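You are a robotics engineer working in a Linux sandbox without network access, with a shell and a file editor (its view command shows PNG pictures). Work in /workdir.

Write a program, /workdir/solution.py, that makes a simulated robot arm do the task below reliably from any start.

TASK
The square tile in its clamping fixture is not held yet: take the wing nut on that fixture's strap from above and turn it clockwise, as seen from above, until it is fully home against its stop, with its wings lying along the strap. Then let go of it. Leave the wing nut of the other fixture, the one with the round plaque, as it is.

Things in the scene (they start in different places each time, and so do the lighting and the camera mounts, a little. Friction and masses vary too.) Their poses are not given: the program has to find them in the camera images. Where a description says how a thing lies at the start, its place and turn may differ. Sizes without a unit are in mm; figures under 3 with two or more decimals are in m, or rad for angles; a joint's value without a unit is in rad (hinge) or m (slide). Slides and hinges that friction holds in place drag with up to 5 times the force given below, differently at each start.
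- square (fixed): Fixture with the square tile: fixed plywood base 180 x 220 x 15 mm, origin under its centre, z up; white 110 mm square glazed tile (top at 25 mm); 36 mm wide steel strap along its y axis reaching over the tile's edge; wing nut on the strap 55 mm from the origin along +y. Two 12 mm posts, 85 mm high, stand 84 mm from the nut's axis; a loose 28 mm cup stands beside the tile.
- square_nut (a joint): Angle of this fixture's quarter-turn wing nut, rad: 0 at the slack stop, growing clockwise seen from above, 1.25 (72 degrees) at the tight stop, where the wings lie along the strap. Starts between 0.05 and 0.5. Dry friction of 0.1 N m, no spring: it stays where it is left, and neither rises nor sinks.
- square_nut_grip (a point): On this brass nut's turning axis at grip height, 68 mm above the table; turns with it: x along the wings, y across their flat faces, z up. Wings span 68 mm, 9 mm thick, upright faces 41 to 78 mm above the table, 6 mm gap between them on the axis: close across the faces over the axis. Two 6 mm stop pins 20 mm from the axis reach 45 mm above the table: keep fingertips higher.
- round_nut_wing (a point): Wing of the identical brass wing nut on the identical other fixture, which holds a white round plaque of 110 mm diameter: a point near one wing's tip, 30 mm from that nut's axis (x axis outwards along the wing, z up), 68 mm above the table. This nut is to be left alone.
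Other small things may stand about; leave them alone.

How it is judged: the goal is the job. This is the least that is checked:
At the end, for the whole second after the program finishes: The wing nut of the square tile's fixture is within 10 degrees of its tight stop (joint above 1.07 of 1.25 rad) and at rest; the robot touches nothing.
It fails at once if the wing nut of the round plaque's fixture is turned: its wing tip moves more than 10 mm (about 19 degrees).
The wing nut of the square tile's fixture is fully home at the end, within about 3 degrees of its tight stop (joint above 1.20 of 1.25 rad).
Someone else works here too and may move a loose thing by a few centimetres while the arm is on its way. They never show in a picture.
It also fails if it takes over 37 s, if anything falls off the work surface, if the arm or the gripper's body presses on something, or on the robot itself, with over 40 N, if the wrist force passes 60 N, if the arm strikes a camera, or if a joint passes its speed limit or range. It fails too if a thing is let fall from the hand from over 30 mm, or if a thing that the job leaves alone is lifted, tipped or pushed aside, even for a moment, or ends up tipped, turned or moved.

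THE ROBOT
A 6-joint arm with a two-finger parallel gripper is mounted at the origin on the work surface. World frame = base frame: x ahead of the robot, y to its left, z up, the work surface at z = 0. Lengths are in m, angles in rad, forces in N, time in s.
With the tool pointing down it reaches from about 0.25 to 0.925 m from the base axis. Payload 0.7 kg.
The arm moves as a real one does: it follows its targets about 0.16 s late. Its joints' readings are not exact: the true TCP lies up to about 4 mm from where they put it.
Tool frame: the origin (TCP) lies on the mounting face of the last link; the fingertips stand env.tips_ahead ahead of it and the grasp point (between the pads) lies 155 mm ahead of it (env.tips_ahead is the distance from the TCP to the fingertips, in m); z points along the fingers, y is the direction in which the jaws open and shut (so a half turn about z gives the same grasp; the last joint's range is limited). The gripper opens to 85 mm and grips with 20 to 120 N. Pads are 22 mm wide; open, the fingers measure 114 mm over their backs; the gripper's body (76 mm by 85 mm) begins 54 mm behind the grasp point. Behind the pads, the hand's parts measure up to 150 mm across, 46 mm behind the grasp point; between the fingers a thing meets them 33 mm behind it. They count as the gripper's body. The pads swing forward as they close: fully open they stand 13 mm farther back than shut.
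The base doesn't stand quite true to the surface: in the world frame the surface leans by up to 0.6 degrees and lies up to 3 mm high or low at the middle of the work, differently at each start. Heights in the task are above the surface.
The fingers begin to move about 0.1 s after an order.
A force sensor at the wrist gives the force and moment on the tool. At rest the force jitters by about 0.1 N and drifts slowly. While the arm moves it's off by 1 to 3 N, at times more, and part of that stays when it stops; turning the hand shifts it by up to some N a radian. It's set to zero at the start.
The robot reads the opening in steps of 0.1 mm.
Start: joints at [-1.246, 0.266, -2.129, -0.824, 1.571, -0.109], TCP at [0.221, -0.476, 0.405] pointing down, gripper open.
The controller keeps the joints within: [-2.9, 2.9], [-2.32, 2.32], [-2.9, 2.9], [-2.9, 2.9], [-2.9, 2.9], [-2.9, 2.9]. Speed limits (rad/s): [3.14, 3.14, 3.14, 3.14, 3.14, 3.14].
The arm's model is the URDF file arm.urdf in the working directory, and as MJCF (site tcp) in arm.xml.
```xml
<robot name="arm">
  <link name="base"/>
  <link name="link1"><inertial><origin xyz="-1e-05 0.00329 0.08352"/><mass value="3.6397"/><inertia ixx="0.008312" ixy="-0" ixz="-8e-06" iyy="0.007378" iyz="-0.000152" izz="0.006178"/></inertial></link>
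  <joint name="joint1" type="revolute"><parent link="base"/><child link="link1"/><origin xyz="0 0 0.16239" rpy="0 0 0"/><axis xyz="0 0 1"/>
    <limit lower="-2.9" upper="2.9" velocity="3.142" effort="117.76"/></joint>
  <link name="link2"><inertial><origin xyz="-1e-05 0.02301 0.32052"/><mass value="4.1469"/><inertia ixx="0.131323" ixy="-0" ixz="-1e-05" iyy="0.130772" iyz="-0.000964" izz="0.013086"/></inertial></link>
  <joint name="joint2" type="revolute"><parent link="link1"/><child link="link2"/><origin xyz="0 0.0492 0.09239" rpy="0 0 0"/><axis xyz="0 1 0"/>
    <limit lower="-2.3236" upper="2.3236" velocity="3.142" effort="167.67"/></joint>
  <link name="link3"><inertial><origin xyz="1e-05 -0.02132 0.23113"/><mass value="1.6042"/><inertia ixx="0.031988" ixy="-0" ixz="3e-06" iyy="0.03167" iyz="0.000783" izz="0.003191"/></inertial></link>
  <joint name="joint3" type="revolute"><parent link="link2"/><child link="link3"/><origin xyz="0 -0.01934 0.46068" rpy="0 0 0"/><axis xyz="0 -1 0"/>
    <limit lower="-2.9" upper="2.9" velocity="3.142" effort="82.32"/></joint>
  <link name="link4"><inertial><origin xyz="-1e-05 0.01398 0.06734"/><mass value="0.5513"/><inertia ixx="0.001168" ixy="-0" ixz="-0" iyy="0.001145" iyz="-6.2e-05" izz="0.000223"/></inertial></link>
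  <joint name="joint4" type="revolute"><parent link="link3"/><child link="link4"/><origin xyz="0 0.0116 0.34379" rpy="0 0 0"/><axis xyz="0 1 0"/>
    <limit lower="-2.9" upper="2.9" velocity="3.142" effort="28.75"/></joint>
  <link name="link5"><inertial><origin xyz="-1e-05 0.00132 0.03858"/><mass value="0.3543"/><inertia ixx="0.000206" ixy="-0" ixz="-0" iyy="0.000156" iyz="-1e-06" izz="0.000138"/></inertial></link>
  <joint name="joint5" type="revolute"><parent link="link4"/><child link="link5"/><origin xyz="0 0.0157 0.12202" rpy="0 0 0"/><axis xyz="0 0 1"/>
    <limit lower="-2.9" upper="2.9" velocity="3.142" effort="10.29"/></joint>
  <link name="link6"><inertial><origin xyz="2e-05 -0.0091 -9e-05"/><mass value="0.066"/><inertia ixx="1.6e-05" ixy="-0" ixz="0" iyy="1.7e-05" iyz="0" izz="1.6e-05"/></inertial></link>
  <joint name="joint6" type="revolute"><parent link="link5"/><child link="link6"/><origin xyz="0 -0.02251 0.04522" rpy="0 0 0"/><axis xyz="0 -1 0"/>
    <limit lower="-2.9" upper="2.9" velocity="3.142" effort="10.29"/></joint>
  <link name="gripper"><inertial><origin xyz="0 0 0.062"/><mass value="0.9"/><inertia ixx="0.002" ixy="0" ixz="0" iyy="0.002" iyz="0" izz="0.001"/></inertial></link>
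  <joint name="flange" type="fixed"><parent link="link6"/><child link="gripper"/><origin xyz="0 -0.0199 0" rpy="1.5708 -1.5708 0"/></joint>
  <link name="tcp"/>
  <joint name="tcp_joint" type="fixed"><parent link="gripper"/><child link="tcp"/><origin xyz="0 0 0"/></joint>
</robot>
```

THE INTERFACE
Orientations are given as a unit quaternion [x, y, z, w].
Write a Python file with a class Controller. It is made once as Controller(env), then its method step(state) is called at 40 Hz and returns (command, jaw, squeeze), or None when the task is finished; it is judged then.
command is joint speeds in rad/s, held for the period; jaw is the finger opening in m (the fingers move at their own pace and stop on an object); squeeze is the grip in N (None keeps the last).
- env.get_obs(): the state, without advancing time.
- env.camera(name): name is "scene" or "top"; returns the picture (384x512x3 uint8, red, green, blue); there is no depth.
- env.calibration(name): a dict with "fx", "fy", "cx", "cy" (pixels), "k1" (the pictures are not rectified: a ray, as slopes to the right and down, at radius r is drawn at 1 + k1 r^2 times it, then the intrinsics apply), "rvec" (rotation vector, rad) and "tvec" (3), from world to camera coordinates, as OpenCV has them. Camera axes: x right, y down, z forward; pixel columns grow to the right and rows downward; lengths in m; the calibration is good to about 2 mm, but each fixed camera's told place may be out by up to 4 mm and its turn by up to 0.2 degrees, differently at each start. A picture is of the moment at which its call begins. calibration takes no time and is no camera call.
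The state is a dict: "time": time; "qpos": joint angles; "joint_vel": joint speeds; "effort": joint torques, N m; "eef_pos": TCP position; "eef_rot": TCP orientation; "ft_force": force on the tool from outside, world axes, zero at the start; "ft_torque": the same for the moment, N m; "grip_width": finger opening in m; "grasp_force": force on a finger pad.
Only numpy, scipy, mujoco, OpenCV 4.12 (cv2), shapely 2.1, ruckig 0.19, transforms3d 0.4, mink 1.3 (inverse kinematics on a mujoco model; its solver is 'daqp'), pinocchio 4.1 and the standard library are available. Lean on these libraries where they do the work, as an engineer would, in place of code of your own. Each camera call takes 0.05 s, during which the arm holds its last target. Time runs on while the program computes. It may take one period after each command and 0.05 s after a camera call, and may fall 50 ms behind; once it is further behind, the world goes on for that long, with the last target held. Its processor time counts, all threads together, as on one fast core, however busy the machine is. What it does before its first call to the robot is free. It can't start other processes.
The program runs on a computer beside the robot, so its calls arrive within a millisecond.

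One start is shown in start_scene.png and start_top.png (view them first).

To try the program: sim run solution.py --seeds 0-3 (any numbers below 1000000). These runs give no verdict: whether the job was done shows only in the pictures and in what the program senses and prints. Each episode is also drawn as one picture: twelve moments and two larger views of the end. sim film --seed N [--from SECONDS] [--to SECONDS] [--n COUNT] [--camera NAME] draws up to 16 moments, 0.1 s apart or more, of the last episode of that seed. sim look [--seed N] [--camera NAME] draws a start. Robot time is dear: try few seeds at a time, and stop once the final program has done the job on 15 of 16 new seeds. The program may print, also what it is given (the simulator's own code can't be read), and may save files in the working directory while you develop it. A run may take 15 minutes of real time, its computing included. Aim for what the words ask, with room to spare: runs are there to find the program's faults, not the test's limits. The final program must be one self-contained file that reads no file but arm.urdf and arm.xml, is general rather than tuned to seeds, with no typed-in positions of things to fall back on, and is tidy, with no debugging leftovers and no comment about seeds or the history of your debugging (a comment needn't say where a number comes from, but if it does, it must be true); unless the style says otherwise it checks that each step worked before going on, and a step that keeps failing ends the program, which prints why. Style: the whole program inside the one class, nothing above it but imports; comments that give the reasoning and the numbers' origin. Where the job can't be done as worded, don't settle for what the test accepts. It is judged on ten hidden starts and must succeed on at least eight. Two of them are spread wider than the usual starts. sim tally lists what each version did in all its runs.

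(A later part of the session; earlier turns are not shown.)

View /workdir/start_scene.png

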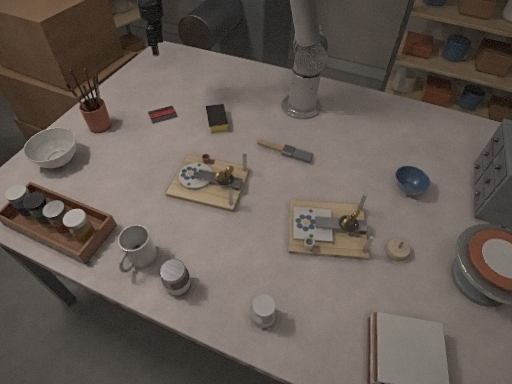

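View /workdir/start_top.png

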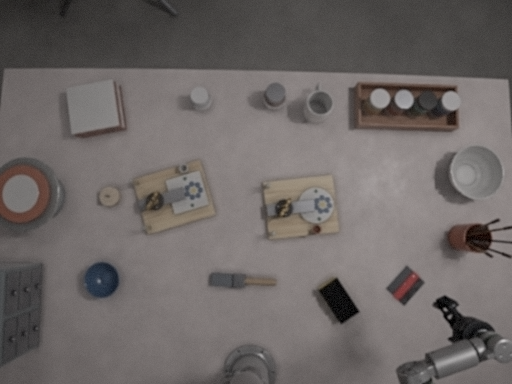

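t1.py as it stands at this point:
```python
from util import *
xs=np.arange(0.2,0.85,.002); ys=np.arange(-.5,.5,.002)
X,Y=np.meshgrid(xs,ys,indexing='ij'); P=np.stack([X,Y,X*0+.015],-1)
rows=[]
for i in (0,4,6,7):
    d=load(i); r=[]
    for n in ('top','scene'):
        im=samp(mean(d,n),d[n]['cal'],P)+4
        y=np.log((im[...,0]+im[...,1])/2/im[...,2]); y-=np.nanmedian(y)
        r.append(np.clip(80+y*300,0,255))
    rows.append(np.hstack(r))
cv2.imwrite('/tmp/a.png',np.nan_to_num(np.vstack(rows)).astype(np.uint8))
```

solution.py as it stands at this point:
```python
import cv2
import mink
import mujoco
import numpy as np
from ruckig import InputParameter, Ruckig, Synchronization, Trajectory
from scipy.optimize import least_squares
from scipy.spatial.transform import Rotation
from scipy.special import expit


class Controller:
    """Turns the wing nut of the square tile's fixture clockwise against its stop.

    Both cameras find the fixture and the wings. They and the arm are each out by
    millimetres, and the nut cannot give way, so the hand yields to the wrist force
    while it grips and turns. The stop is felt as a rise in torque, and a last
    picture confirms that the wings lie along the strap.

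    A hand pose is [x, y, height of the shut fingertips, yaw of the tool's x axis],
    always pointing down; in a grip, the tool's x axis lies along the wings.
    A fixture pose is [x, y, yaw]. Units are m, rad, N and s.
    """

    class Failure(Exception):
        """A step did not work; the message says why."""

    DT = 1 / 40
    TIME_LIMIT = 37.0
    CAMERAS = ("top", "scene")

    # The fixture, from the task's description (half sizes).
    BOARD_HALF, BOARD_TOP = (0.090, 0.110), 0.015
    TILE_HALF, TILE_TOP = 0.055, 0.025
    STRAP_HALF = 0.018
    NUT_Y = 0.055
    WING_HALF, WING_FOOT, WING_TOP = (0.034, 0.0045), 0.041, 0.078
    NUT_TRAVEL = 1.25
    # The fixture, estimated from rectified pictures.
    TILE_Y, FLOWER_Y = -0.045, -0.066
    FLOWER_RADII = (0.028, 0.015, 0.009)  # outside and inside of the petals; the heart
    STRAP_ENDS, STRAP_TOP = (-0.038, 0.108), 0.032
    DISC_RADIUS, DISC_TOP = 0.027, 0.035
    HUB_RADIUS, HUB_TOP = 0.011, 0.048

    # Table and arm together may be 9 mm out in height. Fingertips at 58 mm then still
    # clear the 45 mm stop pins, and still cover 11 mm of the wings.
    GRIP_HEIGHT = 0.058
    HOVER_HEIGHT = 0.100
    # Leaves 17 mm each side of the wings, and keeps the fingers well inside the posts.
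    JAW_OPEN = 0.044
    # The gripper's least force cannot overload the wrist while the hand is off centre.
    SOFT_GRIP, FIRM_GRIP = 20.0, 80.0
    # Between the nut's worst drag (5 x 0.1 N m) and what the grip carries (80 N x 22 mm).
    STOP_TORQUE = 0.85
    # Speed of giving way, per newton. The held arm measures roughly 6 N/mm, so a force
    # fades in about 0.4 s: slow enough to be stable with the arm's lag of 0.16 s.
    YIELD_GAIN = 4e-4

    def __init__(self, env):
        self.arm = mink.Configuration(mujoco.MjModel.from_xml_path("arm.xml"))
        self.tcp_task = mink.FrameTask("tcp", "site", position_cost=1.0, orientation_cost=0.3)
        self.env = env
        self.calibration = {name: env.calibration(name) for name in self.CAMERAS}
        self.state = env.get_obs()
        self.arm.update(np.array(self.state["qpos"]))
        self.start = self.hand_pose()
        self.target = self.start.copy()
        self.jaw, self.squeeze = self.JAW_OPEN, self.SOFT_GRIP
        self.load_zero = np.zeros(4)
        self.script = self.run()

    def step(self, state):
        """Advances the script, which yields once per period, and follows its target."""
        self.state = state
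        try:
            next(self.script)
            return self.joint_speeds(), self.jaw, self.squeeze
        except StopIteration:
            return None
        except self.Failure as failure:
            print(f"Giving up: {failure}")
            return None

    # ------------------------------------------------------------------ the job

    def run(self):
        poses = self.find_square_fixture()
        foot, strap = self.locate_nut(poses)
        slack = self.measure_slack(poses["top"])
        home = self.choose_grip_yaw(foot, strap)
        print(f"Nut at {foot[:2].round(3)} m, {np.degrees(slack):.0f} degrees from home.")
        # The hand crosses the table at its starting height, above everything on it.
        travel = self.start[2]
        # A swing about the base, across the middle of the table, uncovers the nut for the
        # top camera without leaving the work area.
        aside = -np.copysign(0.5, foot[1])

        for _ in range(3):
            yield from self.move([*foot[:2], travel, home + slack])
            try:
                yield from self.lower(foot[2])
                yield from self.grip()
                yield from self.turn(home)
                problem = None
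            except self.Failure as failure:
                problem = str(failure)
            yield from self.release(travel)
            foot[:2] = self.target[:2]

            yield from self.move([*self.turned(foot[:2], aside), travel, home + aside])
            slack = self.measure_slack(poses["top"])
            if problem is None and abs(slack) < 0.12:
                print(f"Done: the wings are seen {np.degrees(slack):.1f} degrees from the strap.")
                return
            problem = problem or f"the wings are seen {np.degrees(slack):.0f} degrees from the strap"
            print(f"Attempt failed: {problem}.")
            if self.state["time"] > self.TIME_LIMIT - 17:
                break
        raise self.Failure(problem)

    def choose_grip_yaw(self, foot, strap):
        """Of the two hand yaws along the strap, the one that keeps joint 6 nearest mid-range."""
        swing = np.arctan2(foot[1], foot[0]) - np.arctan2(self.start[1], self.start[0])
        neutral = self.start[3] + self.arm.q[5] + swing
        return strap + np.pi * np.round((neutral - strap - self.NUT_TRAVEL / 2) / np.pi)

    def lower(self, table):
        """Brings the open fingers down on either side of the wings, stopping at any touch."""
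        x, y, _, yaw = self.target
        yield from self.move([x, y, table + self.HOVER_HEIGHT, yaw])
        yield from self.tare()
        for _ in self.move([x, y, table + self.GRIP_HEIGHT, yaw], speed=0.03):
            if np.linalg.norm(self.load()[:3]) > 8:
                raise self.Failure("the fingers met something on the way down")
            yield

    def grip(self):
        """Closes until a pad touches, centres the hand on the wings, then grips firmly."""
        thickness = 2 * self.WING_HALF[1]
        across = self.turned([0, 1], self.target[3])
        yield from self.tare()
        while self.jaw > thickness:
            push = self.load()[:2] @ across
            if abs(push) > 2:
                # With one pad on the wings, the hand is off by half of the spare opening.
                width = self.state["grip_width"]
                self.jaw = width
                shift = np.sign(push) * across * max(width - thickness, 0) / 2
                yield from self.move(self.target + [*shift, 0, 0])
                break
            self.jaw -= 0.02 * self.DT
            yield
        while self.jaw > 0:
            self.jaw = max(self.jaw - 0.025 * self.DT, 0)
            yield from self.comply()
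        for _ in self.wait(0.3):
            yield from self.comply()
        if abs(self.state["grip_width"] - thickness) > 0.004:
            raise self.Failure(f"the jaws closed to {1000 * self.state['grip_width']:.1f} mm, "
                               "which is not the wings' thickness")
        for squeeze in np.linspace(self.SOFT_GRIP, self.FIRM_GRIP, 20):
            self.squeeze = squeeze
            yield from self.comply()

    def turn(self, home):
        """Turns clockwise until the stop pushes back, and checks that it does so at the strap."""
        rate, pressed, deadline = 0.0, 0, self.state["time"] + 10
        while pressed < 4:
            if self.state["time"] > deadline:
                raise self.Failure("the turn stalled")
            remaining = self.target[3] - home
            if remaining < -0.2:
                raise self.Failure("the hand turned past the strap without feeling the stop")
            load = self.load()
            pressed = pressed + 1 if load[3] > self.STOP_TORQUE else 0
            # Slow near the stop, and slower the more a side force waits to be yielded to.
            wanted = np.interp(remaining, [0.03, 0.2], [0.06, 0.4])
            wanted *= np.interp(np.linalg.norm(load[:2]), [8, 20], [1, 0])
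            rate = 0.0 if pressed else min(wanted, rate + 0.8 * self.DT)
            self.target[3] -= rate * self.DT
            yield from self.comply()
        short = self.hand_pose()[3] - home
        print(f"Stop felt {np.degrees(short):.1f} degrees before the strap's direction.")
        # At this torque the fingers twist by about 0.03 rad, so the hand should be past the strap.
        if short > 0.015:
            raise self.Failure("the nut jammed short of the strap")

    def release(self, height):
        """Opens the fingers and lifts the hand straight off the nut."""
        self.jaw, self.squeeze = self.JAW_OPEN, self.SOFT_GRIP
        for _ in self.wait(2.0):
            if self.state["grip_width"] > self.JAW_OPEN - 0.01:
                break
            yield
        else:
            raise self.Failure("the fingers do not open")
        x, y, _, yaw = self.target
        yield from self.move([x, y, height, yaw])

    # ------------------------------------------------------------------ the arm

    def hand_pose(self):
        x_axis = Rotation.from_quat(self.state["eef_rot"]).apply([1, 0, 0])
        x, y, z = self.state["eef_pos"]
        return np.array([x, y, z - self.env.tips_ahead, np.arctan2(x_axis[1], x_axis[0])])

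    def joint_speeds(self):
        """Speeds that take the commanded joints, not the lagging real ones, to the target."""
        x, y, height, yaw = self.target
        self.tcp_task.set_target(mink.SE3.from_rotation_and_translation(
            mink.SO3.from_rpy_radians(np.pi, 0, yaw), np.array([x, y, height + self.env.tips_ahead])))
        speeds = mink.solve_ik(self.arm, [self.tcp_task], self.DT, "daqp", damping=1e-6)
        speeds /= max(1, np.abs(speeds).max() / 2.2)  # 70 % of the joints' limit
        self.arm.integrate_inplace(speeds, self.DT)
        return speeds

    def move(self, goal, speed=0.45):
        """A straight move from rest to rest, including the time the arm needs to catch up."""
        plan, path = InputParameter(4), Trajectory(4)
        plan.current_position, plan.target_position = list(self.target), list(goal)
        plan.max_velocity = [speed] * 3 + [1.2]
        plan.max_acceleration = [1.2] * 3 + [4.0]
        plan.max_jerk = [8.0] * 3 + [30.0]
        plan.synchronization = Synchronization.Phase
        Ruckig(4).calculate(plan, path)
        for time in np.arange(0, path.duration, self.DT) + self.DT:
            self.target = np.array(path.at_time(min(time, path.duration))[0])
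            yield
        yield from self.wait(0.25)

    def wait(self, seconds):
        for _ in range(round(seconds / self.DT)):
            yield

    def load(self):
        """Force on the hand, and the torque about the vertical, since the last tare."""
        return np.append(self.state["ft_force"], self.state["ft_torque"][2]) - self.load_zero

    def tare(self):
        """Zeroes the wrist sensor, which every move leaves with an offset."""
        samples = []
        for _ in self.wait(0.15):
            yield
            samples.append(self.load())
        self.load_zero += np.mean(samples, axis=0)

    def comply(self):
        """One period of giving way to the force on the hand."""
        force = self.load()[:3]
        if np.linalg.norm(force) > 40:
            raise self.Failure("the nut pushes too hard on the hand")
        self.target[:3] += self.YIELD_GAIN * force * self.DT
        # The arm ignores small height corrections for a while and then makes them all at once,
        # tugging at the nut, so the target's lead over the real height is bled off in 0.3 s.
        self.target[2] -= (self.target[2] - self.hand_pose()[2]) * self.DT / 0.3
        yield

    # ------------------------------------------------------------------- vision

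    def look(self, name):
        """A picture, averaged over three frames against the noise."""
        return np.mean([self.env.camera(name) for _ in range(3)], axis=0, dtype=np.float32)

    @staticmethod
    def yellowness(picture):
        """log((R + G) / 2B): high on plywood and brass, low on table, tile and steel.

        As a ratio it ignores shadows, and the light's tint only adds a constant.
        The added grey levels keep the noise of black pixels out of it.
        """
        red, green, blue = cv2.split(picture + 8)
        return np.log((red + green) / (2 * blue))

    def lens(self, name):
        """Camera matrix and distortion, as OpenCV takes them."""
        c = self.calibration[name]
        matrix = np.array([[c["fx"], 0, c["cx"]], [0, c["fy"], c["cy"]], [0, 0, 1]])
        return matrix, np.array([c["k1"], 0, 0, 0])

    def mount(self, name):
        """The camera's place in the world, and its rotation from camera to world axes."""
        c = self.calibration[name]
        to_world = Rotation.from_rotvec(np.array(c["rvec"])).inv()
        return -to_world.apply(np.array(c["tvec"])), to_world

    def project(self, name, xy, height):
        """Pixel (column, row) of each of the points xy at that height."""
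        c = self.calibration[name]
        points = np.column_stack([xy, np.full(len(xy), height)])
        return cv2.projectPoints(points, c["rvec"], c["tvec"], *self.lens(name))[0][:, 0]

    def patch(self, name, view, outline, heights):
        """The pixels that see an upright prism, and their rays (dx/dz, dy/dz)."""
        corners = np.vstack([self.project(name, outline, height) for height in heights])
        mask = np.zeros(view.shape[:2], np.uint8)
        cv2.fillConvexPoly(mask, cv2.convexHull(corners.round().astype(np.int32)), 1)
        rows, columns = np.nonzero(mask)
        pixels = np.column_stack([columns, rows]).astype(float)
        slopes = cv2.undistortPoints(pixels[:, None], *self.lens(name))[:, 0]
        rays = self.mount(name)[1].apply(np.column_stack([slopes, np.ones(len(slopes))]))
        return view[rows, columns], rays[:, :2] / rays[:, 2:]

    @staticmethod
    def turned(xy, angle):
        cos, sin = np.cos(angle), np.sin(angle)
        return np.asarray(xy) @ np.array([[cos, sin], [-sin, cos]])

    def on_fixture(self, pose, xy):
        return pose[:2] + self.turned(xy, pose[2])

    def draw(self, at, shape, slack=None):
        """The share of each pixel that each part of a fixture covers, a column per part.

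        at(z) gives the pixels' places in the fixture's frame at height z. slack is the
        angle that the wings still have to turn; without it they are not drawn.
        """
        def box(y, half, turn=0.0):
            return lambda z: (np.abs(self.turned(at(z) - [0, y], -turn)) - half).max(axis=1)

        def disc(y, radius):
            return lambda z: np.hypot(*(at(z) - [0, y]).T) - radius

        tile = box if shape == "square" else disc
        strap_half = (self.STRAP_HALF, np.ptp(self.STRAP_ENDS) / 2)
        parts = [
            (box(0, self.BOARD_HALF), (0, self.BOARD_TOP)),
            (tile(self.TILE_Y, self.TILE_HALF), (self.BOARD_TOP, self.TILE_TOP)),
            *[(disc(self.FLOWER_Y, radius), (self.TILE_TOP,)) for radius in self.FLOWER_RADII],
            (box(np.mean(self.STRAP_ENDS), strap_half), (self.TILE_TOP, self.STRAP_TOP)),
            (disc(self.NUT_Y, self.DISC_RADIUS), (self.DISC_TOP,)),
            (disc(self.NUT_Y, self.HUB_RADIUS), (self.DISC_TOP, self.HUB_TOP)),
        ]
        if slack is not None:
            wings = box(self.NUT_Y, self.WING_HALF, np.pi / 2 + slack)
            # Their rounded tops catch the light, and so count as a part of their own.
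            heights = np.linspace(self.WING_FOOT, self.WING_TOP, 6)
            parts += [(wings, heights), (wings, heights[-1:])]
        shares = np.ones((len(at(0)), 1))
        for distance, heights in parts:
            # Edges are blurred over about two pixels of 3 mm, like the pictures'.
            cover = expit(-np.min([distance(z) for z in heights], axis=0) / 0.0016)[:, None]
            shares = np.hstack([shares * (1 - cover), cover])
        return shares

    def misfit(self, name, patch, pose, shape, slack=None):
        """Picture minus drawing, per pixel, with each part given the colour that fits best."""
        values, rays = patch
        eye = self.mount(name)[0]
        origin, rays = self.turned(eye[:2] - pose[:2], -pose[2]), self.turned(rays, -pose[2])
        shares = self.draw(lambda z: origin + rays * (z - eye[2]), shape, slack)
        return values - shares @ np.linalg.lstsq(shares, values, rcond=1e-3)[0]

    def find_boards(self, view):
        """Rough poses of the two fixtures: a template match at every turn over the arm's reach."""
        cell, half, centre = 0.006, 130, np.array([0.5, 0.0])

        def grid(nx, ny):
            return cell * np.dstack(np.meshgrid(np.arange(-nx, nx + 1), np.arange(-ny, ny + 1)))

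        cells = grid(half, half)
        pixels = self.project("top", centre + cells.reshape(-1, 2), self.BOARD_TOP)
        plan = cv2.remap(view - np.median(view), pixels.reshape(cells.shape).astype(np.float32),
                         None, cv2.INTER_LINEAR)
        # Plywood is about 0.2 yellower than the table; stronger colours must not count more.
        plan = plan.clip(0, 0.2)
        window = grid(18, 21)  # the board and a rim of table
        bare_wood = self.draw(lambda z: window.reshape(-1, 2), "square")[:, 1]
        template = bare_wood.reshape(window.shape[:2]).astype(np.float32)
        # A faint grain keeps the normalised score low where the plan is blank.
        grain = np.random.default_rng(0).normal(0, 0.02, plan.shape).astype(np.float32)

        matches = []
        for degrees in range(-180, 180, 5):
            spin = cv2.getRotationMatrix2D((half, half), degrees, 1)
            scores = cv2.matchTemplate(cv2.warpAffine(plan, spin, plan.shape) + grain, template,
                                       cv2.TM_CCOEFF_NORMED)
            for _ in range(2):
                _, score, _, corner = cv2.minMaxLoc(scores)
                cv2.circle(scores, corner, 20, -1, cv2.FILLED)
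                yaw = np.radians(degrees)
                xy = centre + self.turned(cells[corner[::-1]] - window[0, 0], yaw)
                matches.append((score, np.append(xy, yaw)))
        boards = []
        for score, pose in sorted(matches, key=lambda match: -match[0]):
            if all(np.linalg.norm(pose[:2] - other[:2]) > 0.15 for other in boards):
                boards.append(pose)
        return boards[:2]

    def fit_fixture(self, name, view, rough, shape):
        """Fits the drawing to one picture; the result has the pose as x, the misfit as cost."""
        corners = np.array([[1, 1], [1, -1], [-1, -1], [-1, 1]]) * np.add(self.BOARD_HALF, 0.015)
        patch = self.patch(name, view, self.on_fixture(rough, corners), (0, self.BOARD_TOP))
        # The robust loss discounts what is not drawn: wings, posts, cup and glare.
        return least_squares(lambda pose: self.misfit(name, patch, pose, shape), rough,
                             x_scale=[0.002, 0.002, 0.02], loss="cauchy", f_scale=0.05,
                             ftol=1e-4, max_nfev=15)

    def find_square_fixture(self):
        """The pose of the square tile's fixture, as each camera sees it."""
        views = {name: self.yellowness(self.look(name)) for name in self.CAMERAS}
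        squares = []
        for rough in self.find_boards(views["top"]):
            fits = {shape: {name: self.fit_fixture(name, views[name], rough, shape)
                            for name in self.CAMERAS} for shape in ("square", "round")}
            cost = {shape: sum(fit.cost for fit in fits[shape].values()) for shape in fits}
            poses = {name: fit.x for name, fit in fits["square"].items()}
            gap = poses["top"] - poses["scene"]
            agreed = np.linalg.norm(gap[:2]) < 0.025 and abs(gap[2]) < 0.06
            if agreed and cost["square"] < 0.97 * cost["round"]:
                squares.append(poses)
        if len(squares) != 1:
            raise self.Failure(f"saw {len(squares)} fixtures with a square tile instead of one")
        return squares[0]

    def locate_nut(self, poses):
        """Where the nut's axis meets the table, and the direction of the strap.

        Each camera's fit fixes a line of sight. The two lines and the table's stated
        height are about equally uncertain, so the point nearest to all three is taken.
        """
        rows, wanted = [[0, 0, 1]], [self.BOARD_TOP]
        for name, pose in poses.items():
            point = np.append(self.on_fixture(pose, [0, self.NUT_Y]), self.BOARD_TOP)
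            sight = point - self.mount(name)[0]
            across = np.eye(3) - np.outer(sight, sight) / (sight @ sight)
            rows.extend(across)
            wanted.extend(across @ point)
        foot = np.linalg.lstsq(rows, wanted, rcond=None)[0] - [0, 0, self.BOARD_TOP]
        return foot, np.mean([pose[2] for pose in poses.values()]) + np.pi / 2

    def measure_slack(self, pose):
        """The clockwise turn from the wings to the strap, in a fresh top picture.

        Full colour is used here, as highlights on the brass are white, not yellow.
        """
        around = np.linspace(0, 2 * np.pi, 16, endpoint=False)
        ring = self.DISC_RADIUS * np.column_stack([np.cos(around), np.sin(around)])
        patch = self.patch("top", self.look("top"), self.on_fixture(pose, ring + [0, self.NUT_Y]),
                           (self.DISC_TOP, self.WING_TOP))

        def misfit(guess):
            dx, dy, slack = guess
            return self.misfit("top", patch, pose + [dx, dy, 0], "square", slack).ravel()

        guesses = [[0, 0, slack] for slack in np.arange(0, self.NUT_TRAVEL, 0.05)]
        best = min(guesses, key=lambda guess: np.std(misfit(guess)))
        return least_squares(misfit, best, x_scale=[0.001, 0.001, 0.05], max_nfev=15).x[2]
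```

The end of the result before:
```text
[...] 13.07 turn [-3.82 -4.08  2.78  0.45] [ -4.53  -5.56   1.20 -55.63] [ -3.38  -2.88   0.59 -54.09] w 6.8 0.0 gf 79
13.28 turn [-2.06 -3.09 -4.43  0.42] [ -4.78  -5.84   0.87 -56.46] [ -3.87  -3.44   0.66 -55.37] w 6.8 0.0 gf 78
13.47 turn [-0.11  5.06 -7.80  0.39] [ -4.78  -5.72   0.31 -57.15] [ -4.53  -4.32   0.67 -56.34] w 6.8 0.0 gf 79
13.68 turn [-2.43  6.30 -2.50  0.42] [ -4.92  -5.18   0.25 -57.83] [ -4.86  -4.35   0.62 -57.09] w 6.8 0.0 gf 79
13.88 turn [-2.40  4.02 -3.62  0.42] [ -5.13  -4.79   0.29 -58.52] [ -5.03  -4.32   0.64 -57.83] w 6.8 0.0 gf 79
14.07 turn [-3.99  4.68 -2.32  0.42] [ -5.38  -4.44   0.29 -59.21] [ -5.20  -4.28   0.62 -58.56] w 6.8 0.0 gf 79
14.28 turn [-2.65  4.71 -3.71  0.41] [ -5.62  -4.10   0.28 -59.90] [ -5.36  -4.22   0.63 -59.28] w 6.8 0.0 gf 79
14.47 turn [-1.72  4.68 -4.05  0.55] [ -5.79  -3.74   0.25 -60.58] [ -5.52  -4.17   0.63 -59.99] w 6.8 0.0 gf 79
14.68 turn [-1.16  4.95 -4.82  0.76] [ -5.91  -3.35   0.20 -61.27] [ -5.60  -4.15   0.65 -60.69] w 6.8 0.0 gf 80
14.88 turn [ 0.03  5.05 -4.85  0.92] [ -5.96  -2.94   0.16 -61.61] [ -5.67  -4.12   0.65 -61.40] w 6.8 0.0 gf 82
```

```bash
cd /workdir; python3 - <<'E'
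s=open('solution.py').read()
def rep(a,b):
    global s
    assert s.count(a)==1,a
    s=s.replace(a,b)
rep('''        poses = self.find_square_fixture()
''','''        """Looks, then makes attempts until touch and sight agree that the nut is home."""
        for _ in range(self.ATTEMPTS):
            squares = self.find_square_fixtures()
            if len(squares) == 1:
                break
        else:
            raise self.Failure(f"saw {len(squares)} fixtures with a square tile instead of one")
        poses = squares[0]
''')
rep('''    def find_square_fixture(self):
        """The pose of the square tile's fixture, as each camera sees it."""''','''    def find_square_fixtures(self):
        """For each fixture that holds a square tile, its pose as each camera sees it."""''')
rep('''        if len(squares) != 1:
            raise self.Failure(f"saw {len(squares)} fixtures with a square tile instead of one")
        return squares[0]
''','''        return squares
''')
rep('''            agreed = np.linalg.norm(gap[:2]) < 0.025''','''            # The cameras may differ by their calibration errors and the table's, but no more.
            # The right shape fits about a quarter better than the wrong one; a tie is neither.
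            agreed = np.linalg.norm(gap[:2]) < 0.03''')
rep('''    TIME_LIMIT = 37.0
''','''    TIME_LIMIT = 37.0
    ATTEMPTS, ATTEMPT_TIME = 3, 17.0  # no attempt is begun with less time than this left
''')
rep('''        for _ in range(3):
            yield from self.move([*foot[:2], travel, home + slack])''','''        for _ in range(self.ATTEMPTS):
            yield from self.move([*foot[:2], travel, home + np.clip(slack, 0, self.NUT_TRAVEL)])''')
rep('''            foot[:2] = self.target[:2]
''','''            foot[:2] = self.target[:2]  # keep what touch has taught about the nut's place
''')
rep('''            if problem is None and abs(slack) < 0.12:
                print(f"Done: the wings are seen {np.degrees(slack):.1f} degrees from the strap.")
                return
            problem = problem or f"the wings are seen {np.degrees(slack):.0f} degrees from the strap"
''','''            seen = f"the wings are seen {abs(np.degrees(slack)):.1f} degrees from the strap"
            # The picture gives the angle to about 0.04 rad only; the felt stop is the fine check.
            if problem is None and abs(slack) < 0.12:
                print(f"Done: {seen}.")
                return
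            problem = problem or seen
''')
rep('self.TIME_LIMIT - 17','self.TIME_LIMIT - self.ATTEMPT_TIME')
rep('''            if np.linalg.norm(self.load()[:3]) > 8:
''','''            if np.linalg.norm(self.load()[:3]) > 8:  # well above the 3 N that moving can show
''')
rep('''            if abs(push) > 2:
''','''            if abs(push) > 2:  # at rest the sensor jitters by 0.1 N
''')
rep('''        short = self.hand_pose()[3] - home
        print(f"Stop felt {np.degrees(short):.1f} degrees before the strap's direction.")
''','''        past = (home - self.hand_pose()[3] + np.pi) % (2 * np.pi) - np.pi
        print(f"Stop felt with the hand {np.degrees(past):.1f} degrees past the strap.")
''')
rep('if short > 0.015:','if past < -0.015:')
rep('''        while pressed < 4:
''','''        while pressed < 4:  # the torque has to last 0.1 s
''')
rep('''        if np.linalg.norm(force) > 40:
''','''        if np.linalg.norm(force) > 40:  # two thirds of the wrist's limit
''')
open('solution.py','w').write(s)
E
sed -n 1,250p solution.py; awk 'length>100' solution.py; sim run solution.py --seeds 100-103
```

```text
import cv2
import mink
import mujoco
import numpy as np
from ruckig import InputParameter, Ruckig, Synchronization, Trajectory
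from scipy.optimize import least_squares
from scipy.spatial.transform import Rotation
from scipy.special import expit


class Controller:
    """Turns the wing nut of the square tile's fixture clockwise against its stop.

    Both cameras find the fixture and the wings. They and the arm are each out by
    millimetres, and the nut cannot give way, so the hand yields to the wrist force
    while it grips and turns. The stop is felt as a rise in torque, and a last
    picture confirms that the wings lie along the strap.

    A hand pose is [x, y, height of the shut fingertips, yaw of the tool's x axis],
    always pointing down; in a grip, the tool's x axis lies along the wings.
    A fixture pose is [x, y, yaw]. Units are m, rad, N and s.
    """

    class Failure(Exception):
        """A step did not work; the message says why."""

    DT = 1 / 40
    TIME_LIMIT = 37.0
    ATTEMPTS, ATTEMPT_TIME = 3, 17.0  # no attempt is begun with less time than this left
    CAMERAS = ("top", "scene")

    # The fixture, from the task's description (half sizes).
    BOARD_HALF, BOARD_TOP = (0.090, 0.110), 0.015
    TILE_HALF, TILE_TOP = 0.055, 0.025
    STRAP_HALF = 0.018
    NUT_Y = 0.055
    WING_HALF, WING_FOOT, WING_TOP = (0.034, 0.0045), 0.041, 0.078
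    NUT_TRAVEL = 1.25
    # The fixture, estimated from rectified pictures.
    TILE_Y, FLOWER_Y = -0.045, -0.066
    FLOWER_RADII = (0.028, 0.015, 0.009)  # outside and inside of the petals; the heart
    STRAP_ENDS, STRAP_TOP = (-0.038, 0.108), 0.032
    DISC_RADIUS, DISC_TOP = 0.027, 0.035
    HUB_RADIUS, HUB_TOP = 0.011, 0.048

    # Table and arm together may be 9 mm out in height. Fingertips at 58 mm then still
    # clear the 45 mm stop pins, and still cover 11 mm of the wings.
    GRIP_HEIGHT = 0.058
    HOVER_HEIGHT = 0.100
    # Leaves 17 mm each side of the wings, and keeps the fingers well inside the posts.
    JAW_OPEN = 0.044
    # The gripper's least force cannot overload the wrist while the hand is off centre.
    SOFT_GRIP, FIRM_GRIP = 20.0, 80.0
    # Between the nut's worst drag (5 x 0.1 N m) and what the grip carries (80 N x 22 mm).
    STOP_TORQUE = 0.85
    # Speed of giving way, per newton. The held arm measures roughly 6 N/mm, so a force
    # fades in about 0.4 s: slow enough to be stable with the arm's lag of 0.16 s.
    YIELD_GAIN = 4e-4

    def __init__(self, env):
        self.arm = mink.Configuration(mujoco.MjModel.from_xml_path("arm.xml"))
        self.tcp_task = mink.FrameTask("tcp", "site", position_cost=1.0, orientation_cost=0.3)
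        self.env = env
        self.calibration = {name: env.calibration(name) for name in self.CAMERAS}
        self.state = env.get_obs()
        self.arm.update(np.array(self.state["qpos"]))
        self.start = self.hand_pose()
        self.target = self.start.copy()
        self.jaw, self.squeeze = self.JAW_OPEN, self.SOFT_GRIP
        self.load_zero = np.zeros(4)
        self.script = self.run()

    def step(self, state):
        """Advances the script, which yields once per period, and follows its target."""
        self.state = state
        try:
            next(self.script)
            return self.joint_speeds(), self.jaw, self.squeeze
        except StopIteration:
            return None
        except self.Failure as failure:
            print(f"Giving up: {failure}")
            return None

    # ------------------------------------------------------------------ the job

    def run(self):
        """Looks, then makes attempts until touch and sight agree that the nut is home."""
        for _ in range(self.ATTEMPTS):
            squares = self.find_square_fixtures()
            if len(squares) == 1:
                break
        else:
            raise self.Failure(f"saw {len(squares)} fixtures with a square tile instead of one")
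        poses = squares[0]
        foot, strap = self.locate_nut(poses)
        slack = self.measure_slack(poses["top"])
        home = self.choose_grip_yaw(foot, strap)
        print(f"Nut at {foot[:2].round(3)} m, {np.degrees(slack):.0f} degrees from home.")
        # The hand crosses the table at its starting height, above everything on it.
        travel = self.start[2]
        # A swing about the base, across the middle of the table, uncovers the nut for the
        # top camera without leaving the work area.
        aside = -np.copysign(0.5, foot[1])

        for _ in range(self.ATTEMPTS):
            yield from self.move([*foot[:2], travel, home + np.clip(slack, 0, self.NUT_TRAVEL)])
            try:
                yield from self.lower(foot[2])
                yield from self.grip()
                yield from self.turn(home)
                problem = None
            except self.Failure as failure:
                problem = str(failure)
            yield from self.release(travel)
            foot[:2] = self.target[:2]  # keep what touch has taught about the nut's place

            yield from self.move([*self.turned(foot[:2], aside), travel, home + aside])
            slack = self.measure_slack(poses["top"])
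            seen = f"the wings are seen {abs(np.degrees(slack)):.1f} degrees from the strap"
            # The picture gives the angle to about 0.04 rad only; the felt stop is the fine check.
            if problem is None and abs(slack) < 0.12:
                print(f"Done: {seen}.")
                return
            problem = problem or seen
            print(f"Attempt failed: {problem}.")
            if self.state["time"] > self.TIME_LIMIT - self.ATTEMPT_TIME:
                break
        raise self.Failure(problem)

    def choose_grip_yaw(self, foot, strap):
        """Of the two hand yaws along the strap, the one that keeps joint 6 nearest mid-range."""
        swing = np.arctan2(foot[1], foot[0]) - np.arctan2(self.start[1], self.start[0])
        neutral = self.start[3] + self.arm.q[5] + swing
        return strap + np.pi * np.round((neutral - strap - self.NUT_TRAVEL / 2) / np.pi)

    def lower(self, table):
        """Brings the open fingers down on either side of the wings, stopping at any touch."""
        x, y, _, yaw = self.target
        yield from self.move([x, y, table + self.HOVER_HEIGHT, yaw])
        yield from self.tare()
        for _ in self.move([x, y, table + self.GRIP_HEIGHT, yaw], speed=0.03):
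            if np.linalg.norm(self.load()[:3]) > 8:  # well above the 3 N that moving can show
                raise self.Failure("the fingers met something on the way down")
            yield

    def grip(self):
        """Closes until a pad touches, centres the hand on the wings, then grips firmly."""
        thickness = 2 * self.WING_HALF[1]
        across = self.turned([0, 1], self.target[3])
        yield from self.tare()
        while self.jaw > thickness:
            push = self.load()[:2] @ across
            if abs(push) > 2:  # at rest the sensor jitters by 0.1 N
                # With one pad on the wings, the hand is off by half of the spare opening.
                width = self.state["grip_width"]
                self.jaw = width
                shift = np.sign(push) * across * max(width - thickness, 0) / 2
                yield from self.move(self.target + [*shift, 0, 0])
                break
            self.jaw -= 0.02 * self.DT
            yield
        while self.jaw > 0:
            self.jaw = max(self.jaw - 0.025 * self.DT, 0)
            yield from self.comply()
        for _ in self.wait(0.3):
            yield from self.comply()
        if abs(self.state["grip_width"] - thickness) > 0.004:
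            raise self.Failure(f"the jaws closed to {1000 * self.state['grip_width']:.1f} mm, "
                               "which is not the wings' thickness")
        for squeeze in np.linspace(self.SOFT_GRIP, self.FIRM_GRIP, 20):
            self.squeeze = squeeze
            yield from self.comply()

    def turn(self, home):
        """Turns clockwise until the stop pushes back, and checks that it does so at the strap."""
        rate, pressed, deadline = 0.0, 0, self.state["time"] + 10
        while pressed < 4:  # the torque has to last 0.1 s
            if self.state["time"] > deadline:
                raise self.Failure("the turn stalled")
            remaining = self.target[3] - home
            if remaining < -0.2:
                raise self.Failure("the hand turned past the strap without feeling the stop")
            load = self.load()
            pressed = pressed + 1 if load[3] > self.STOP_TORQUE else 0
            # Slow near the stop, and slower the more a side force waits to be yielded to.
            wanted = np.interp(remaining, [0.03, 0.2], [0.06, 0.4])
            wanted *= np.interp(np.linalg.norm(load[:2]), [8, 20], [1, 0])
            rate = 0.0 if pressed else min(wanted, rate + 0.8 * self.DT)
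            self.target[3] -= rate * self.DT
            yield from self.comply()
        past = (home - self.hand_pose()[3] + np.pi) % (2 * np.pi) - np.pi
        print(f"Stop felt with the hand {np.degrees(past):.1f} degrees past the strap.")
        # At this torque the fingers twist by about 0.03 rad, so the hand should be past the strap.
        if past < -0.015:
            raise self.Failure("the nut jammed short of the strap")

    def release(self, height):
        """Opens the fingers and lifts the hand straight off the nut."""
        self.jaw, self.squeeze = self.JAW_OPEN, self.SOFT_GRIP
        for _ in self.wait(2.0):
            if self.state["grip_width"] > self.JAW_OPEN - 0.01:
                break
            yield
        else:
            raise self.Failure("the fingers do not open")
        x, y, _, yaw = self.target
        yield from self.move([x, y, height, yaw])

    # ------------------------------------------------------------------ the arm

    def hand_pose(self):
        x_axis = Rotation.from_quat(self.state["eef_rot"]).apply([1, 0, 0])
        x, y, z = self.state["eef_pos"]
        return np.array([x, y, z - self.env.tips_ahead, np.arctan2(x_axis[1], x_axis[0])])

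    def joint_speeds(self):
        """Speeds that take the commanded joints, not the lagging real ones, to the target."""
        x, y, height, yaw = self.target
        self.tcp_task.set_target(mink.SE3.from_rotation_and_translation(
            mink.SO3.from_rpy_radians(np.pi, 0, yaw), np.array([x, y, height + self.env.tips_ahead])))
        speeds = mink.solve_ik(self.arm, [self.tcp_task], self.DT, "daqp", damping=1e-6)
        speeds /= max(1, np.abs(speeds).max() / 2.2)  # 70 % of the joints' limit
        self.arm.integrate_inplace(speeds, self.DT)
        return speeds

    def move(self, goal, speed=0.45):
        """A straight move from rest to rest, including the time the arm needs to catch up."""
        plan, path = InputParameter(4), Trajectory(4)
        plan.current_position, plan.target_position = list(self.target), list(goal)
        plan.max_velocity = [speed] * 3 + [1.2]
        plan.max_acceleration = [1.2] * 3 + [4.0]
        plan.max_jerk = [8.0] * 3 + [30.0]
        plan.synchronization = Synchronization.Phase
        Ruckig(4).calculate(plan, path)
        for time in np.arange(0, path.duration, self.DT) + self.DT:
            self.target = np.array(path.at_time(min(time, path.duration))[0])
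            yield
        yield from self.wait(0.25)

    def wait(self, seconds):
        for _ in range(round(seconds / self.DT)):
            yield

    def load(self):
        """Force on the hand, and the torque about the vertical, since the last tare."""
        return np.append(self.state["ft_force"], self.state["ft_torque"][2]) - self.load_zero

    def tare(self):
        """Zeroes the wrist sensor, which every move leaves with an offset."""
            mink.SO3.from_rpy_radians(np.pi, 0, yaw), np.array([x, y, height + self.env.tips_ahead])))
seed 100: ran (18.86 s, 0.78 s of it while the program computed)
  peaks (forces smoothed over 0.04 s; joint_speed as a share of its limit): {'wrist_N': 16.76, 'joint_speed': 0.41}
  printed:
    Nut at [0.497 0.256] m, 54 degrees from home.
    Stop felt with the hand 1.6 degrees past the strap.
    Done: the wings are seen 0.5 degrees from the strap.
seed 101: ran (18.23 s, 0.81 s of it while the program computed)
  peaks (forces smoothed over 0.04 s; joint_speed as a share of its limit): {'wrist_N': 13.93, 'joint_speed': 0.4}
  printed:
    Nut at [0.494 0.   ] m, 63 degrees from home.
    Stop felt with the hand 1.6 degrees past the strap.
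    Done: the wings are seen 1.2 degrees from the strap.
seed 102: ran (19.81 s, 0.73 s of it while the program computed)
  peaks (forces smoothed over 0.04 s; joint_speed as a share of its limit): {'wrist_N': 18.76, 'joint_speed': 0.28}
  printed:
    Nut at [0.599 0.189] m, 54 degrees from home.
    Stop felt with the hand 2.3 degrees past the strap.
    Done: the wings are seen 2.3 degrees from the strap.
seed 103: ran (17.92 s, 0.72 s of it while the program computed)
  peaks (forces smoothed over 0.04 s; joint_speed as a share of its limit): {'wrist_N': 12.45, 'joint_speed': 0.39}
  printed:
    Nut at [ 0.496 -0.131] m, 52 degrees from home.
    Stop felt with the hand 2.2 degrees past the strap.
    Done: the wings are seen 0.6 degrees from the strap.
seed 100 drawn, picture: /workdir/pics/film_20_100.png
seed 101 drawn, picture: /workdir/pics/film_20_101.png
seed 102 drawn, picture: /workdir/pics/film_20_102.png
seed 103 drawn, picture: /workdir/pics/film_20_103.png
4 run
```

```bash
cd /workdir; sim run solution.py --seeds 104-109 | grep -v drawn
```

View /workdir/pics/film_20_101.png

```text
seed 104: ran (18.77 s, 0.69 s of it while the program computed)
  peaks (forces smoothed over 0.04 s; joint_speed as a share of its limit): {'wrist_N': 21.09, 'joint_speed': 0.3}
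  printed:
    Nut at [0.551 0.235] m, 46 degrees from home.
    Stop felt with the hand 2.1 degrees past the strap.
    Done: the wings are seen 0.3 degrees from the strap.
seed 105: ran (19.32 s, 0.82 s of it while the program computed)
  peaks (forces smoothed over 0.04 s; joint_speed as a share of its limit): {'wrist_N': 15.72, 'joint_speed': 0.41}
  printed:
    Nut at [0.529 0.333] m, 60 degrees from home.
    Stop felt with the hand 1.9 degrees past the strap.
    Done: the wings are seen 4.0 degrees from the strap.
seed 106: ran (18.36 s, 0.73 s of it while the program computed)
  peaks (forces smoothed over 0.04 s; joint_speed as a share of its limit): {'wrist_N': 15.39, 'joint_speed': 0.4}
  printed:
    Nut at [ 0.544 -0.164] m, 55 degrees from home.
    Stop felt with the hand 2.7 degrees past the strap.
    Done: the wings are seen 0.3 degrees from the strap.
seed 107: ran (19.72 s, 0.7 s of it while the program computed)
  peaks (forces smoothed over 0.04 s; joint_speed as a share of its limit): {'wrist_N': 16.42, 'joint_speed': 0.42}
  printed:
    Nut at [0.474 0.278] m, 68 degrees from home.
    Stop felt with the hand 1.7 degrees past the strap.
    Done: the wings are seen 1.1 degrees from the strap.
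seed 108: ran (18.53 s, 0.73 s of it while the program computed)
  peaks (forces smoothed over 0.04 s; joint_speed as a share of its limit): {'wrist_N': 14.74, 'joint_speed': 0.4}
  printed:
    Nut at [0.497 0.198] m, 47 degrees from home.
    Stop felt with the hand 2.1 degrees past the strap.
    Done: the wings are seen 0.2 degrees from the strap.
seed 109: ran (18.63 s, 0.76 s of it while the program computed)
  peaks (forces smoothed over 0.04 s; joint_speed as a share of its limit): {'wrist_N': 11.9, 'joint_speed': 0.3}
  printed:
    Nut at [ 0.648 -0.243] m, 63 degrees from home.
    Stop felt with the hand 1.2 degrees past the strap.
    Done: the wings are seen 3.7 degrees from the strap.
6 run
```

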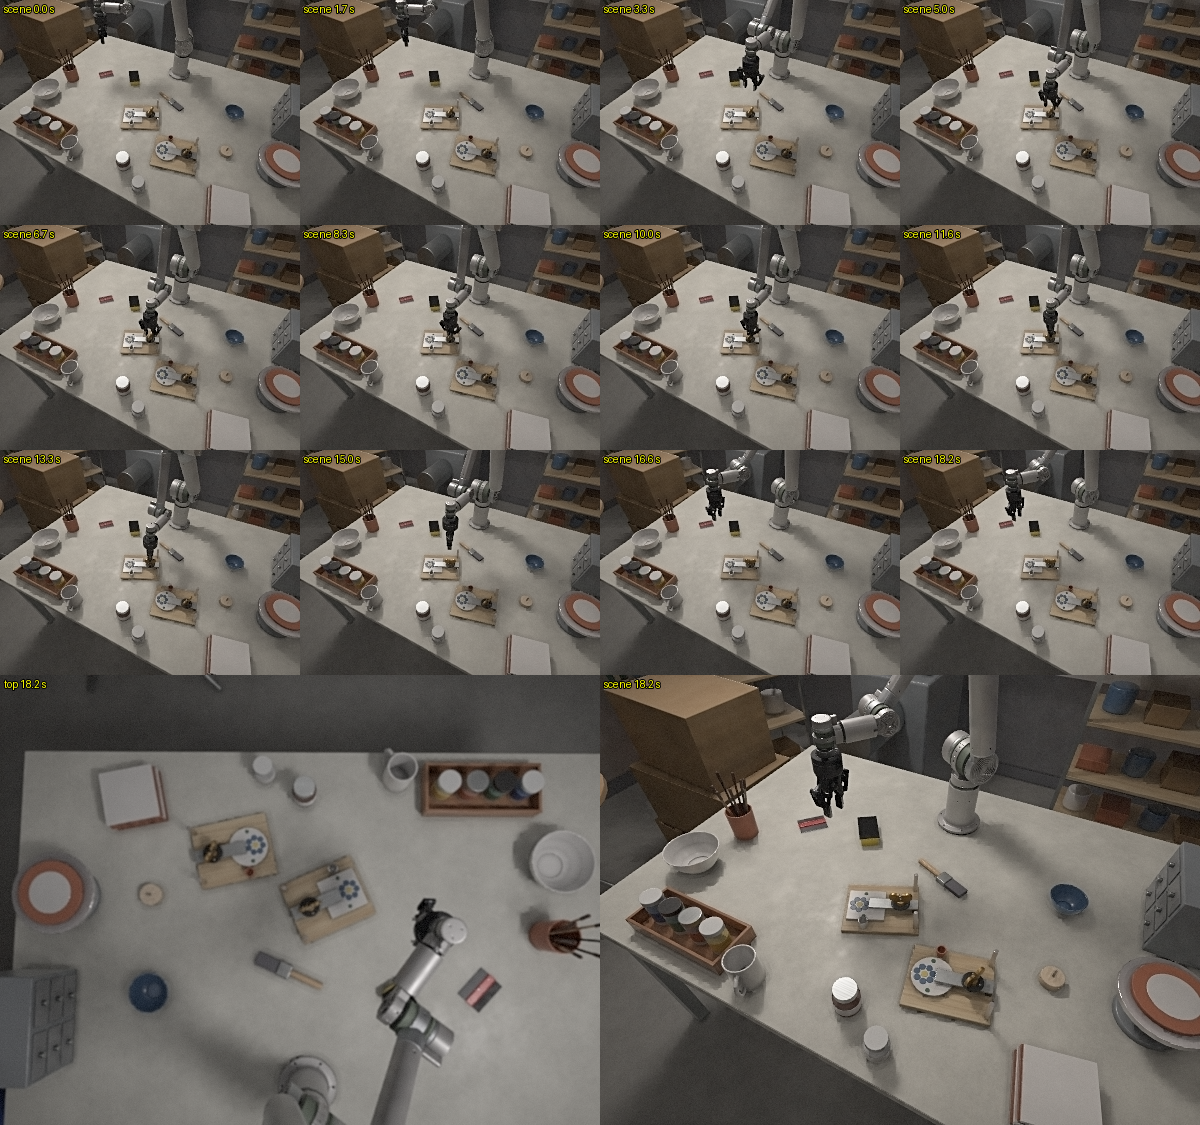

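```bash
cd /workdir; sim run solution.py --seeds 110-115 | grep -v drawn; python3 -c "
import cv2,glob,numpy as np
t=[]
for s in range(100,116):
    a=cv2.imread(glob.glob(f'pics/film_*_{s}.png')[0])[790:990,130:460]
    a=cv2.resize(a,None,fx=1.5,fy=1.5,interpolation=cv2.INTER_CUBIC); a=cv2.convertScaleAbs(a,alpha=1.4);cv2.putText(a,str(s),(5,290),0,.7,(0,0,255),2);t.append(a)
cv2.imwrite('/tmp/a.png',np.vstack([np.hstack(t[i*4:i*4+4]) for i in range(4)]))"
```

View /tmp/a.png

```text
seed 110: ran (18.63 s, 0.86 s of it while the program computed)
  peaks (forces smoothed over 0.04 s; joint_speed as a share of its limit): {'wrist_N': 15.39, 'joint_speed': 0.38}
  printed:
    Nut at [ 0.511 -0.007] m, 61 degrees from home.
    Stop felt with the hand 2.0 degrees past the strap.
    Done: the wings are seen 0.6 degrees from the strap.
seed 111: ran (18.47 s, 0.89 s of it while the program computed)
  peaks (forces smoothed over 0.04 s; joint_speed as a share of its limit): {'wrist_N': 15.63, 'joint_speed': 0.39}
  printed:
    Nut at [0.549 0.134] m, 47 degrees from home.
    Stop felt with the hand 1.6 degrees past the strap.
    Done: the wings are seen 0.7 degrees from the strap.
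seed 112: ran (19.68 s, 0.68 s of it while the program computed)
  peaks (forces smoothed over 0.04 s; joint_speed as a share of its limit): {'wrist_N': 17.11, 'joint_speed': 0.36}
  printed:
    Nut at [0.412 0.344] m, 55 degrees from home.
    Stop felt with the hand 1.9 degrees past the strap.
    Done: the wings are seen 0.8 degrees from the strap.
seed 113: ran (18.97 s, 0.85 s of it while the program computed)
  peaks (forces smoothed over 0.04 s; joint_speed as a share of its limit): {'wrist_N': 18.82, 'joint_speed': 0.39}
  printed:
    Nut at [0.595 0.324] m, 50 degrees from home.
    Stop felt with the hand 1.7 degrees past the strap.
    Done: the wings are seen 0.0 degrees from the strap.
seed 114: ran (17.34 s, 0.87 s of it while the program computed)
  peaks (forces smoothed over 0.04 s; joint_speed as a share of its limit): {'wrist_N': 12.55, 'joint_speed': 0.4}
  printed:
    Nut at [ 0.43  -0.244] m, 42 degrees from home.
    Stop felt with the hand 2.0 degrees past the strap.
    Done: the wings are seen 2.1 degrees from the strap.
seed 115: ran (18.13 s, 0.68 s of it while the program computed)
  peaks (forces smoothed over 0.04 s; joint_speed as a share of its limit): {'wrist_N': 15.76, 'joint_speed': 0.44}
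  printed:
    Nut at [ 0.415 -0.21 ] m, 63 degrees from home.
    Stop felt with the hand 1.9 degrees past the strap.
    Done: the wings are seen 2.2 degrees from the strap.
6 run
```

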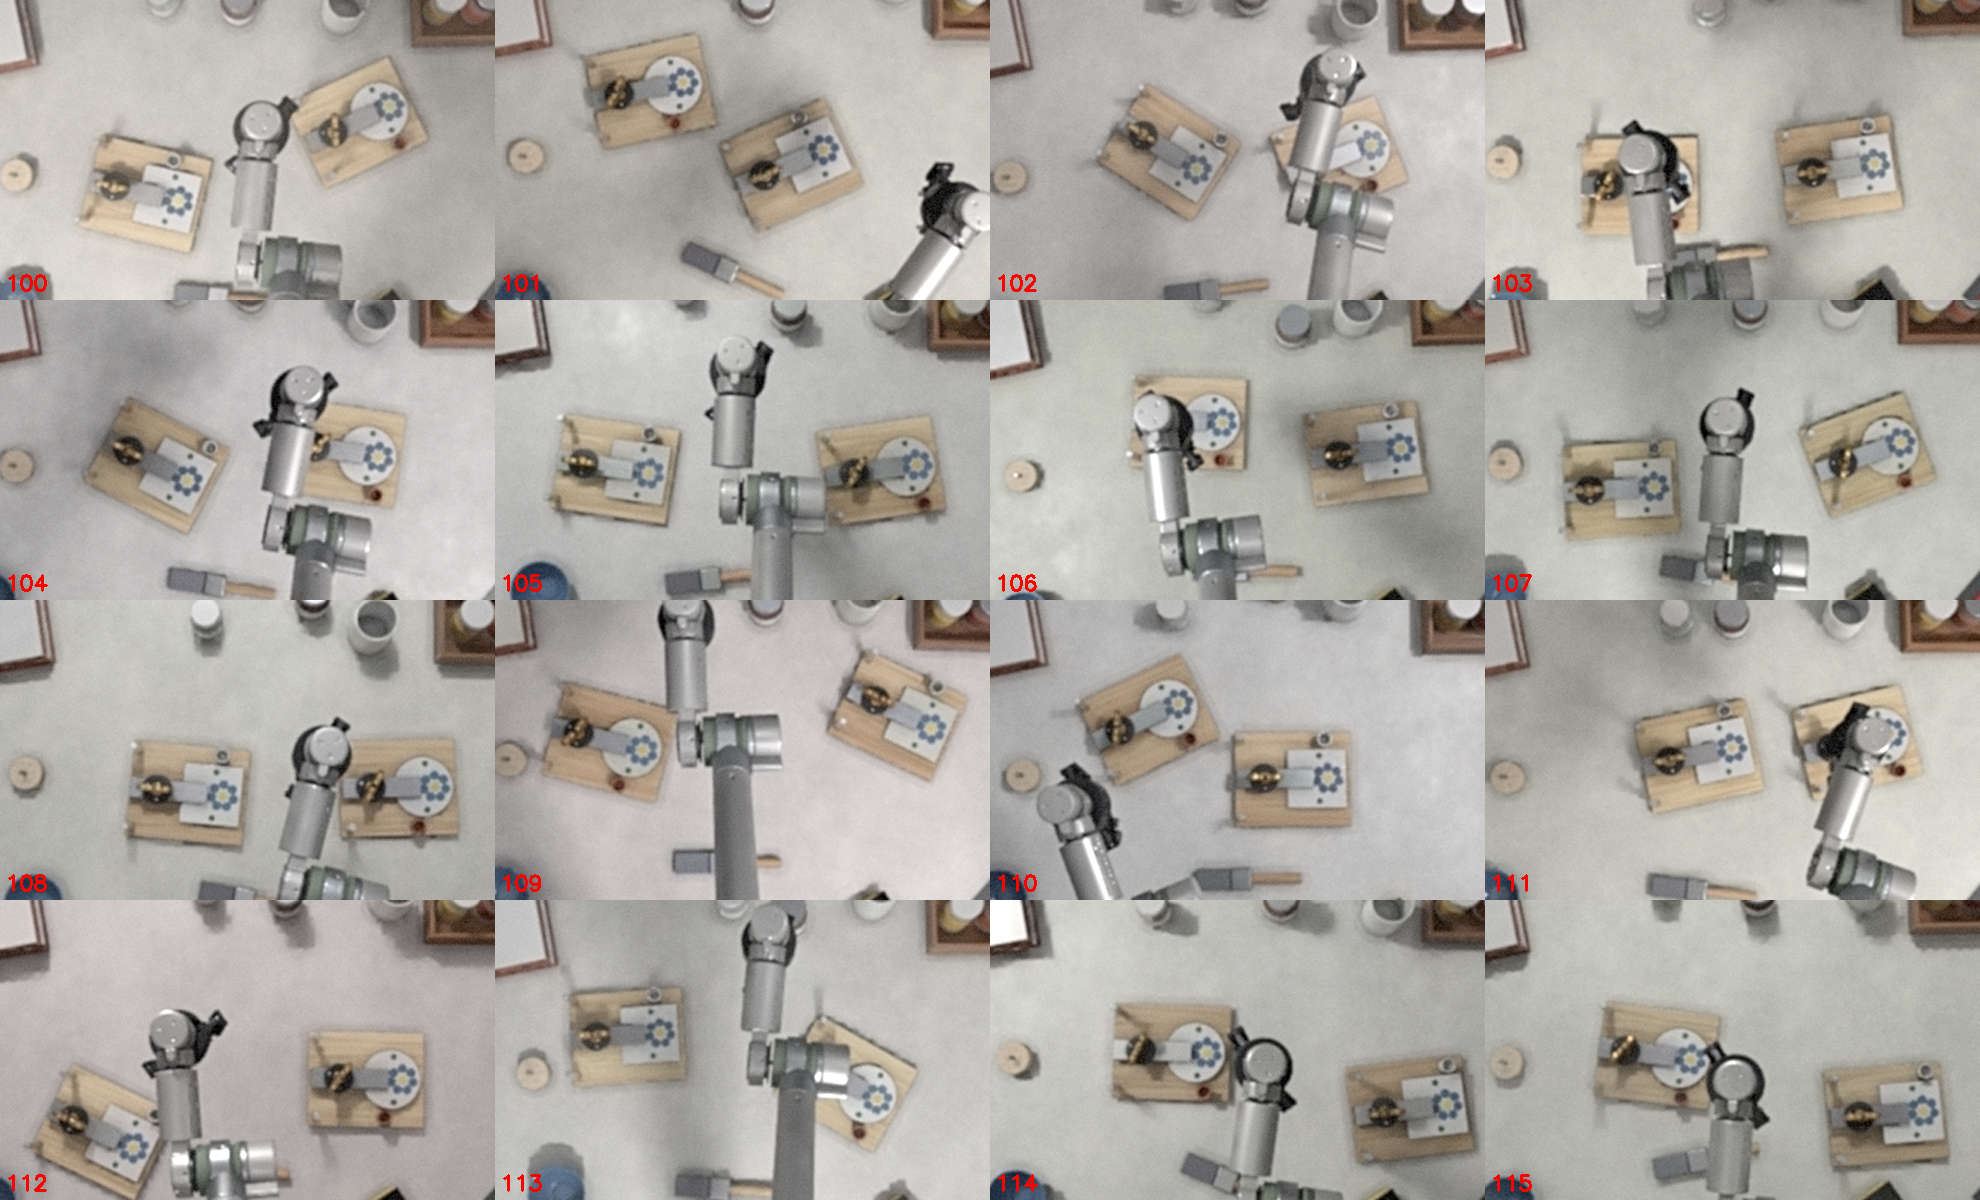

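```bash
cd /workdir; cat solution.py - > retry.py <<'E'
B=Controller
class Controller(B):
    n=0
    def measure_slack(s,p):
        v=B.measure_slack(s,p); print('signed slack (+ = short of home)',round(np.degrees(v),1)); return v
    def turn(s,h):
        yield from B.turn(s,h)
        s.n+=1
        if s.n==1: raise s.Failure('forced')
E
sim run retry.py --seeds 105 | grep -v drawn; sim run retry.py --seeds 109 | grep -v drawn; sim tally; mkdir -p /tmp/dev; mv cap.py dev.py stress.* retry.py logtail.txt show.py t1.py t2.py tv.py util.py data /tmp/dev; rm -rf __pycache__; ls; sed -n '250,$p' solution.py | grep -n "print\|DBG"
```

```text
seed 105: ran (31.94 s, 0.82 s of it while the program computed)
  peaks (forces smoothed over 0.04 s; joint_speed as a share of its limit): {'wrist_N': 15.72, 'joint_speed': 0.41}
  printed:
    signed slack (+ = short of home) 60.3
    Nut at [0.529 0.333] m, 60 degrees from home.
    Stop felt with the hand 1.9 degrees past the strap.
    signed slack (+ = short of home) 4.0
    Attempt failed: forced.
    Stop felt with the hand 1.2 degrees past the strap.
    signed slack (+ = short of home) 4.0
    Done: the wings are seen 4.0 degrees from the strap.
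1 run
seed 109: ran (30.98 s, 0.76 s of it while the program computed)
  peaks (forces smoothed over 0.04 s; joint_speed as a share of its limit): {'wrist_N': 15.24, 'joint_speed': 0.3}
  printed:
    signed slack (+ = short of home) 62.9
    Nut at [ 0.648 -0.243] m, 63 degrees from home.
    Stop felt with the hand 1.2 degrees past the strap.
    signed slack (+ = short of home) 3.7
    Attempt failed: forced.
    Stop felt with the hand 0.9 degrees past the strap.
    signed slack (+ = short of home) 3.6
    Done: the wings are seen 3.6 degrees from the strap.
1 run
version 1, cap.py: 8 runs, on seeds 0-7; peak wrist force 0 N, highest fall 0 mm, largest shift of a thing to be left alone 0 mm
version 2, dev.py: 1 runs, on seeds 0; peak wrist force 24 N, highest fall 0 mm, largest shift of a thing to be left alone 0 mm
version 3, stress.py: 4 runs, on seeds 1-4; peak wrist force 32 N, highest fall 0 mm, largest shift of a thing to be left alone 0 mm
version 4, stress.py: 3 runs, on seeds 3-5; peak wrist force 23 N, highest fall 0 mm, largest shift of a thing to be left alone 0 mm
version 5, solution.py as it stands: 16 runs, on seeds 100-115; peak wrist force 21 N, highest fall 0 mm, largest shift of a thing to be left alone 0 mm
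version 6, retry.py: 2 runs, on seeds 105,109; peak wrist force 16 N, highest fall 0 mm, largest shift of a thing to be left alone 0 mm
arm.urdf
arm.xml
pics
solution.py
start_scene.png
start_top.png
```

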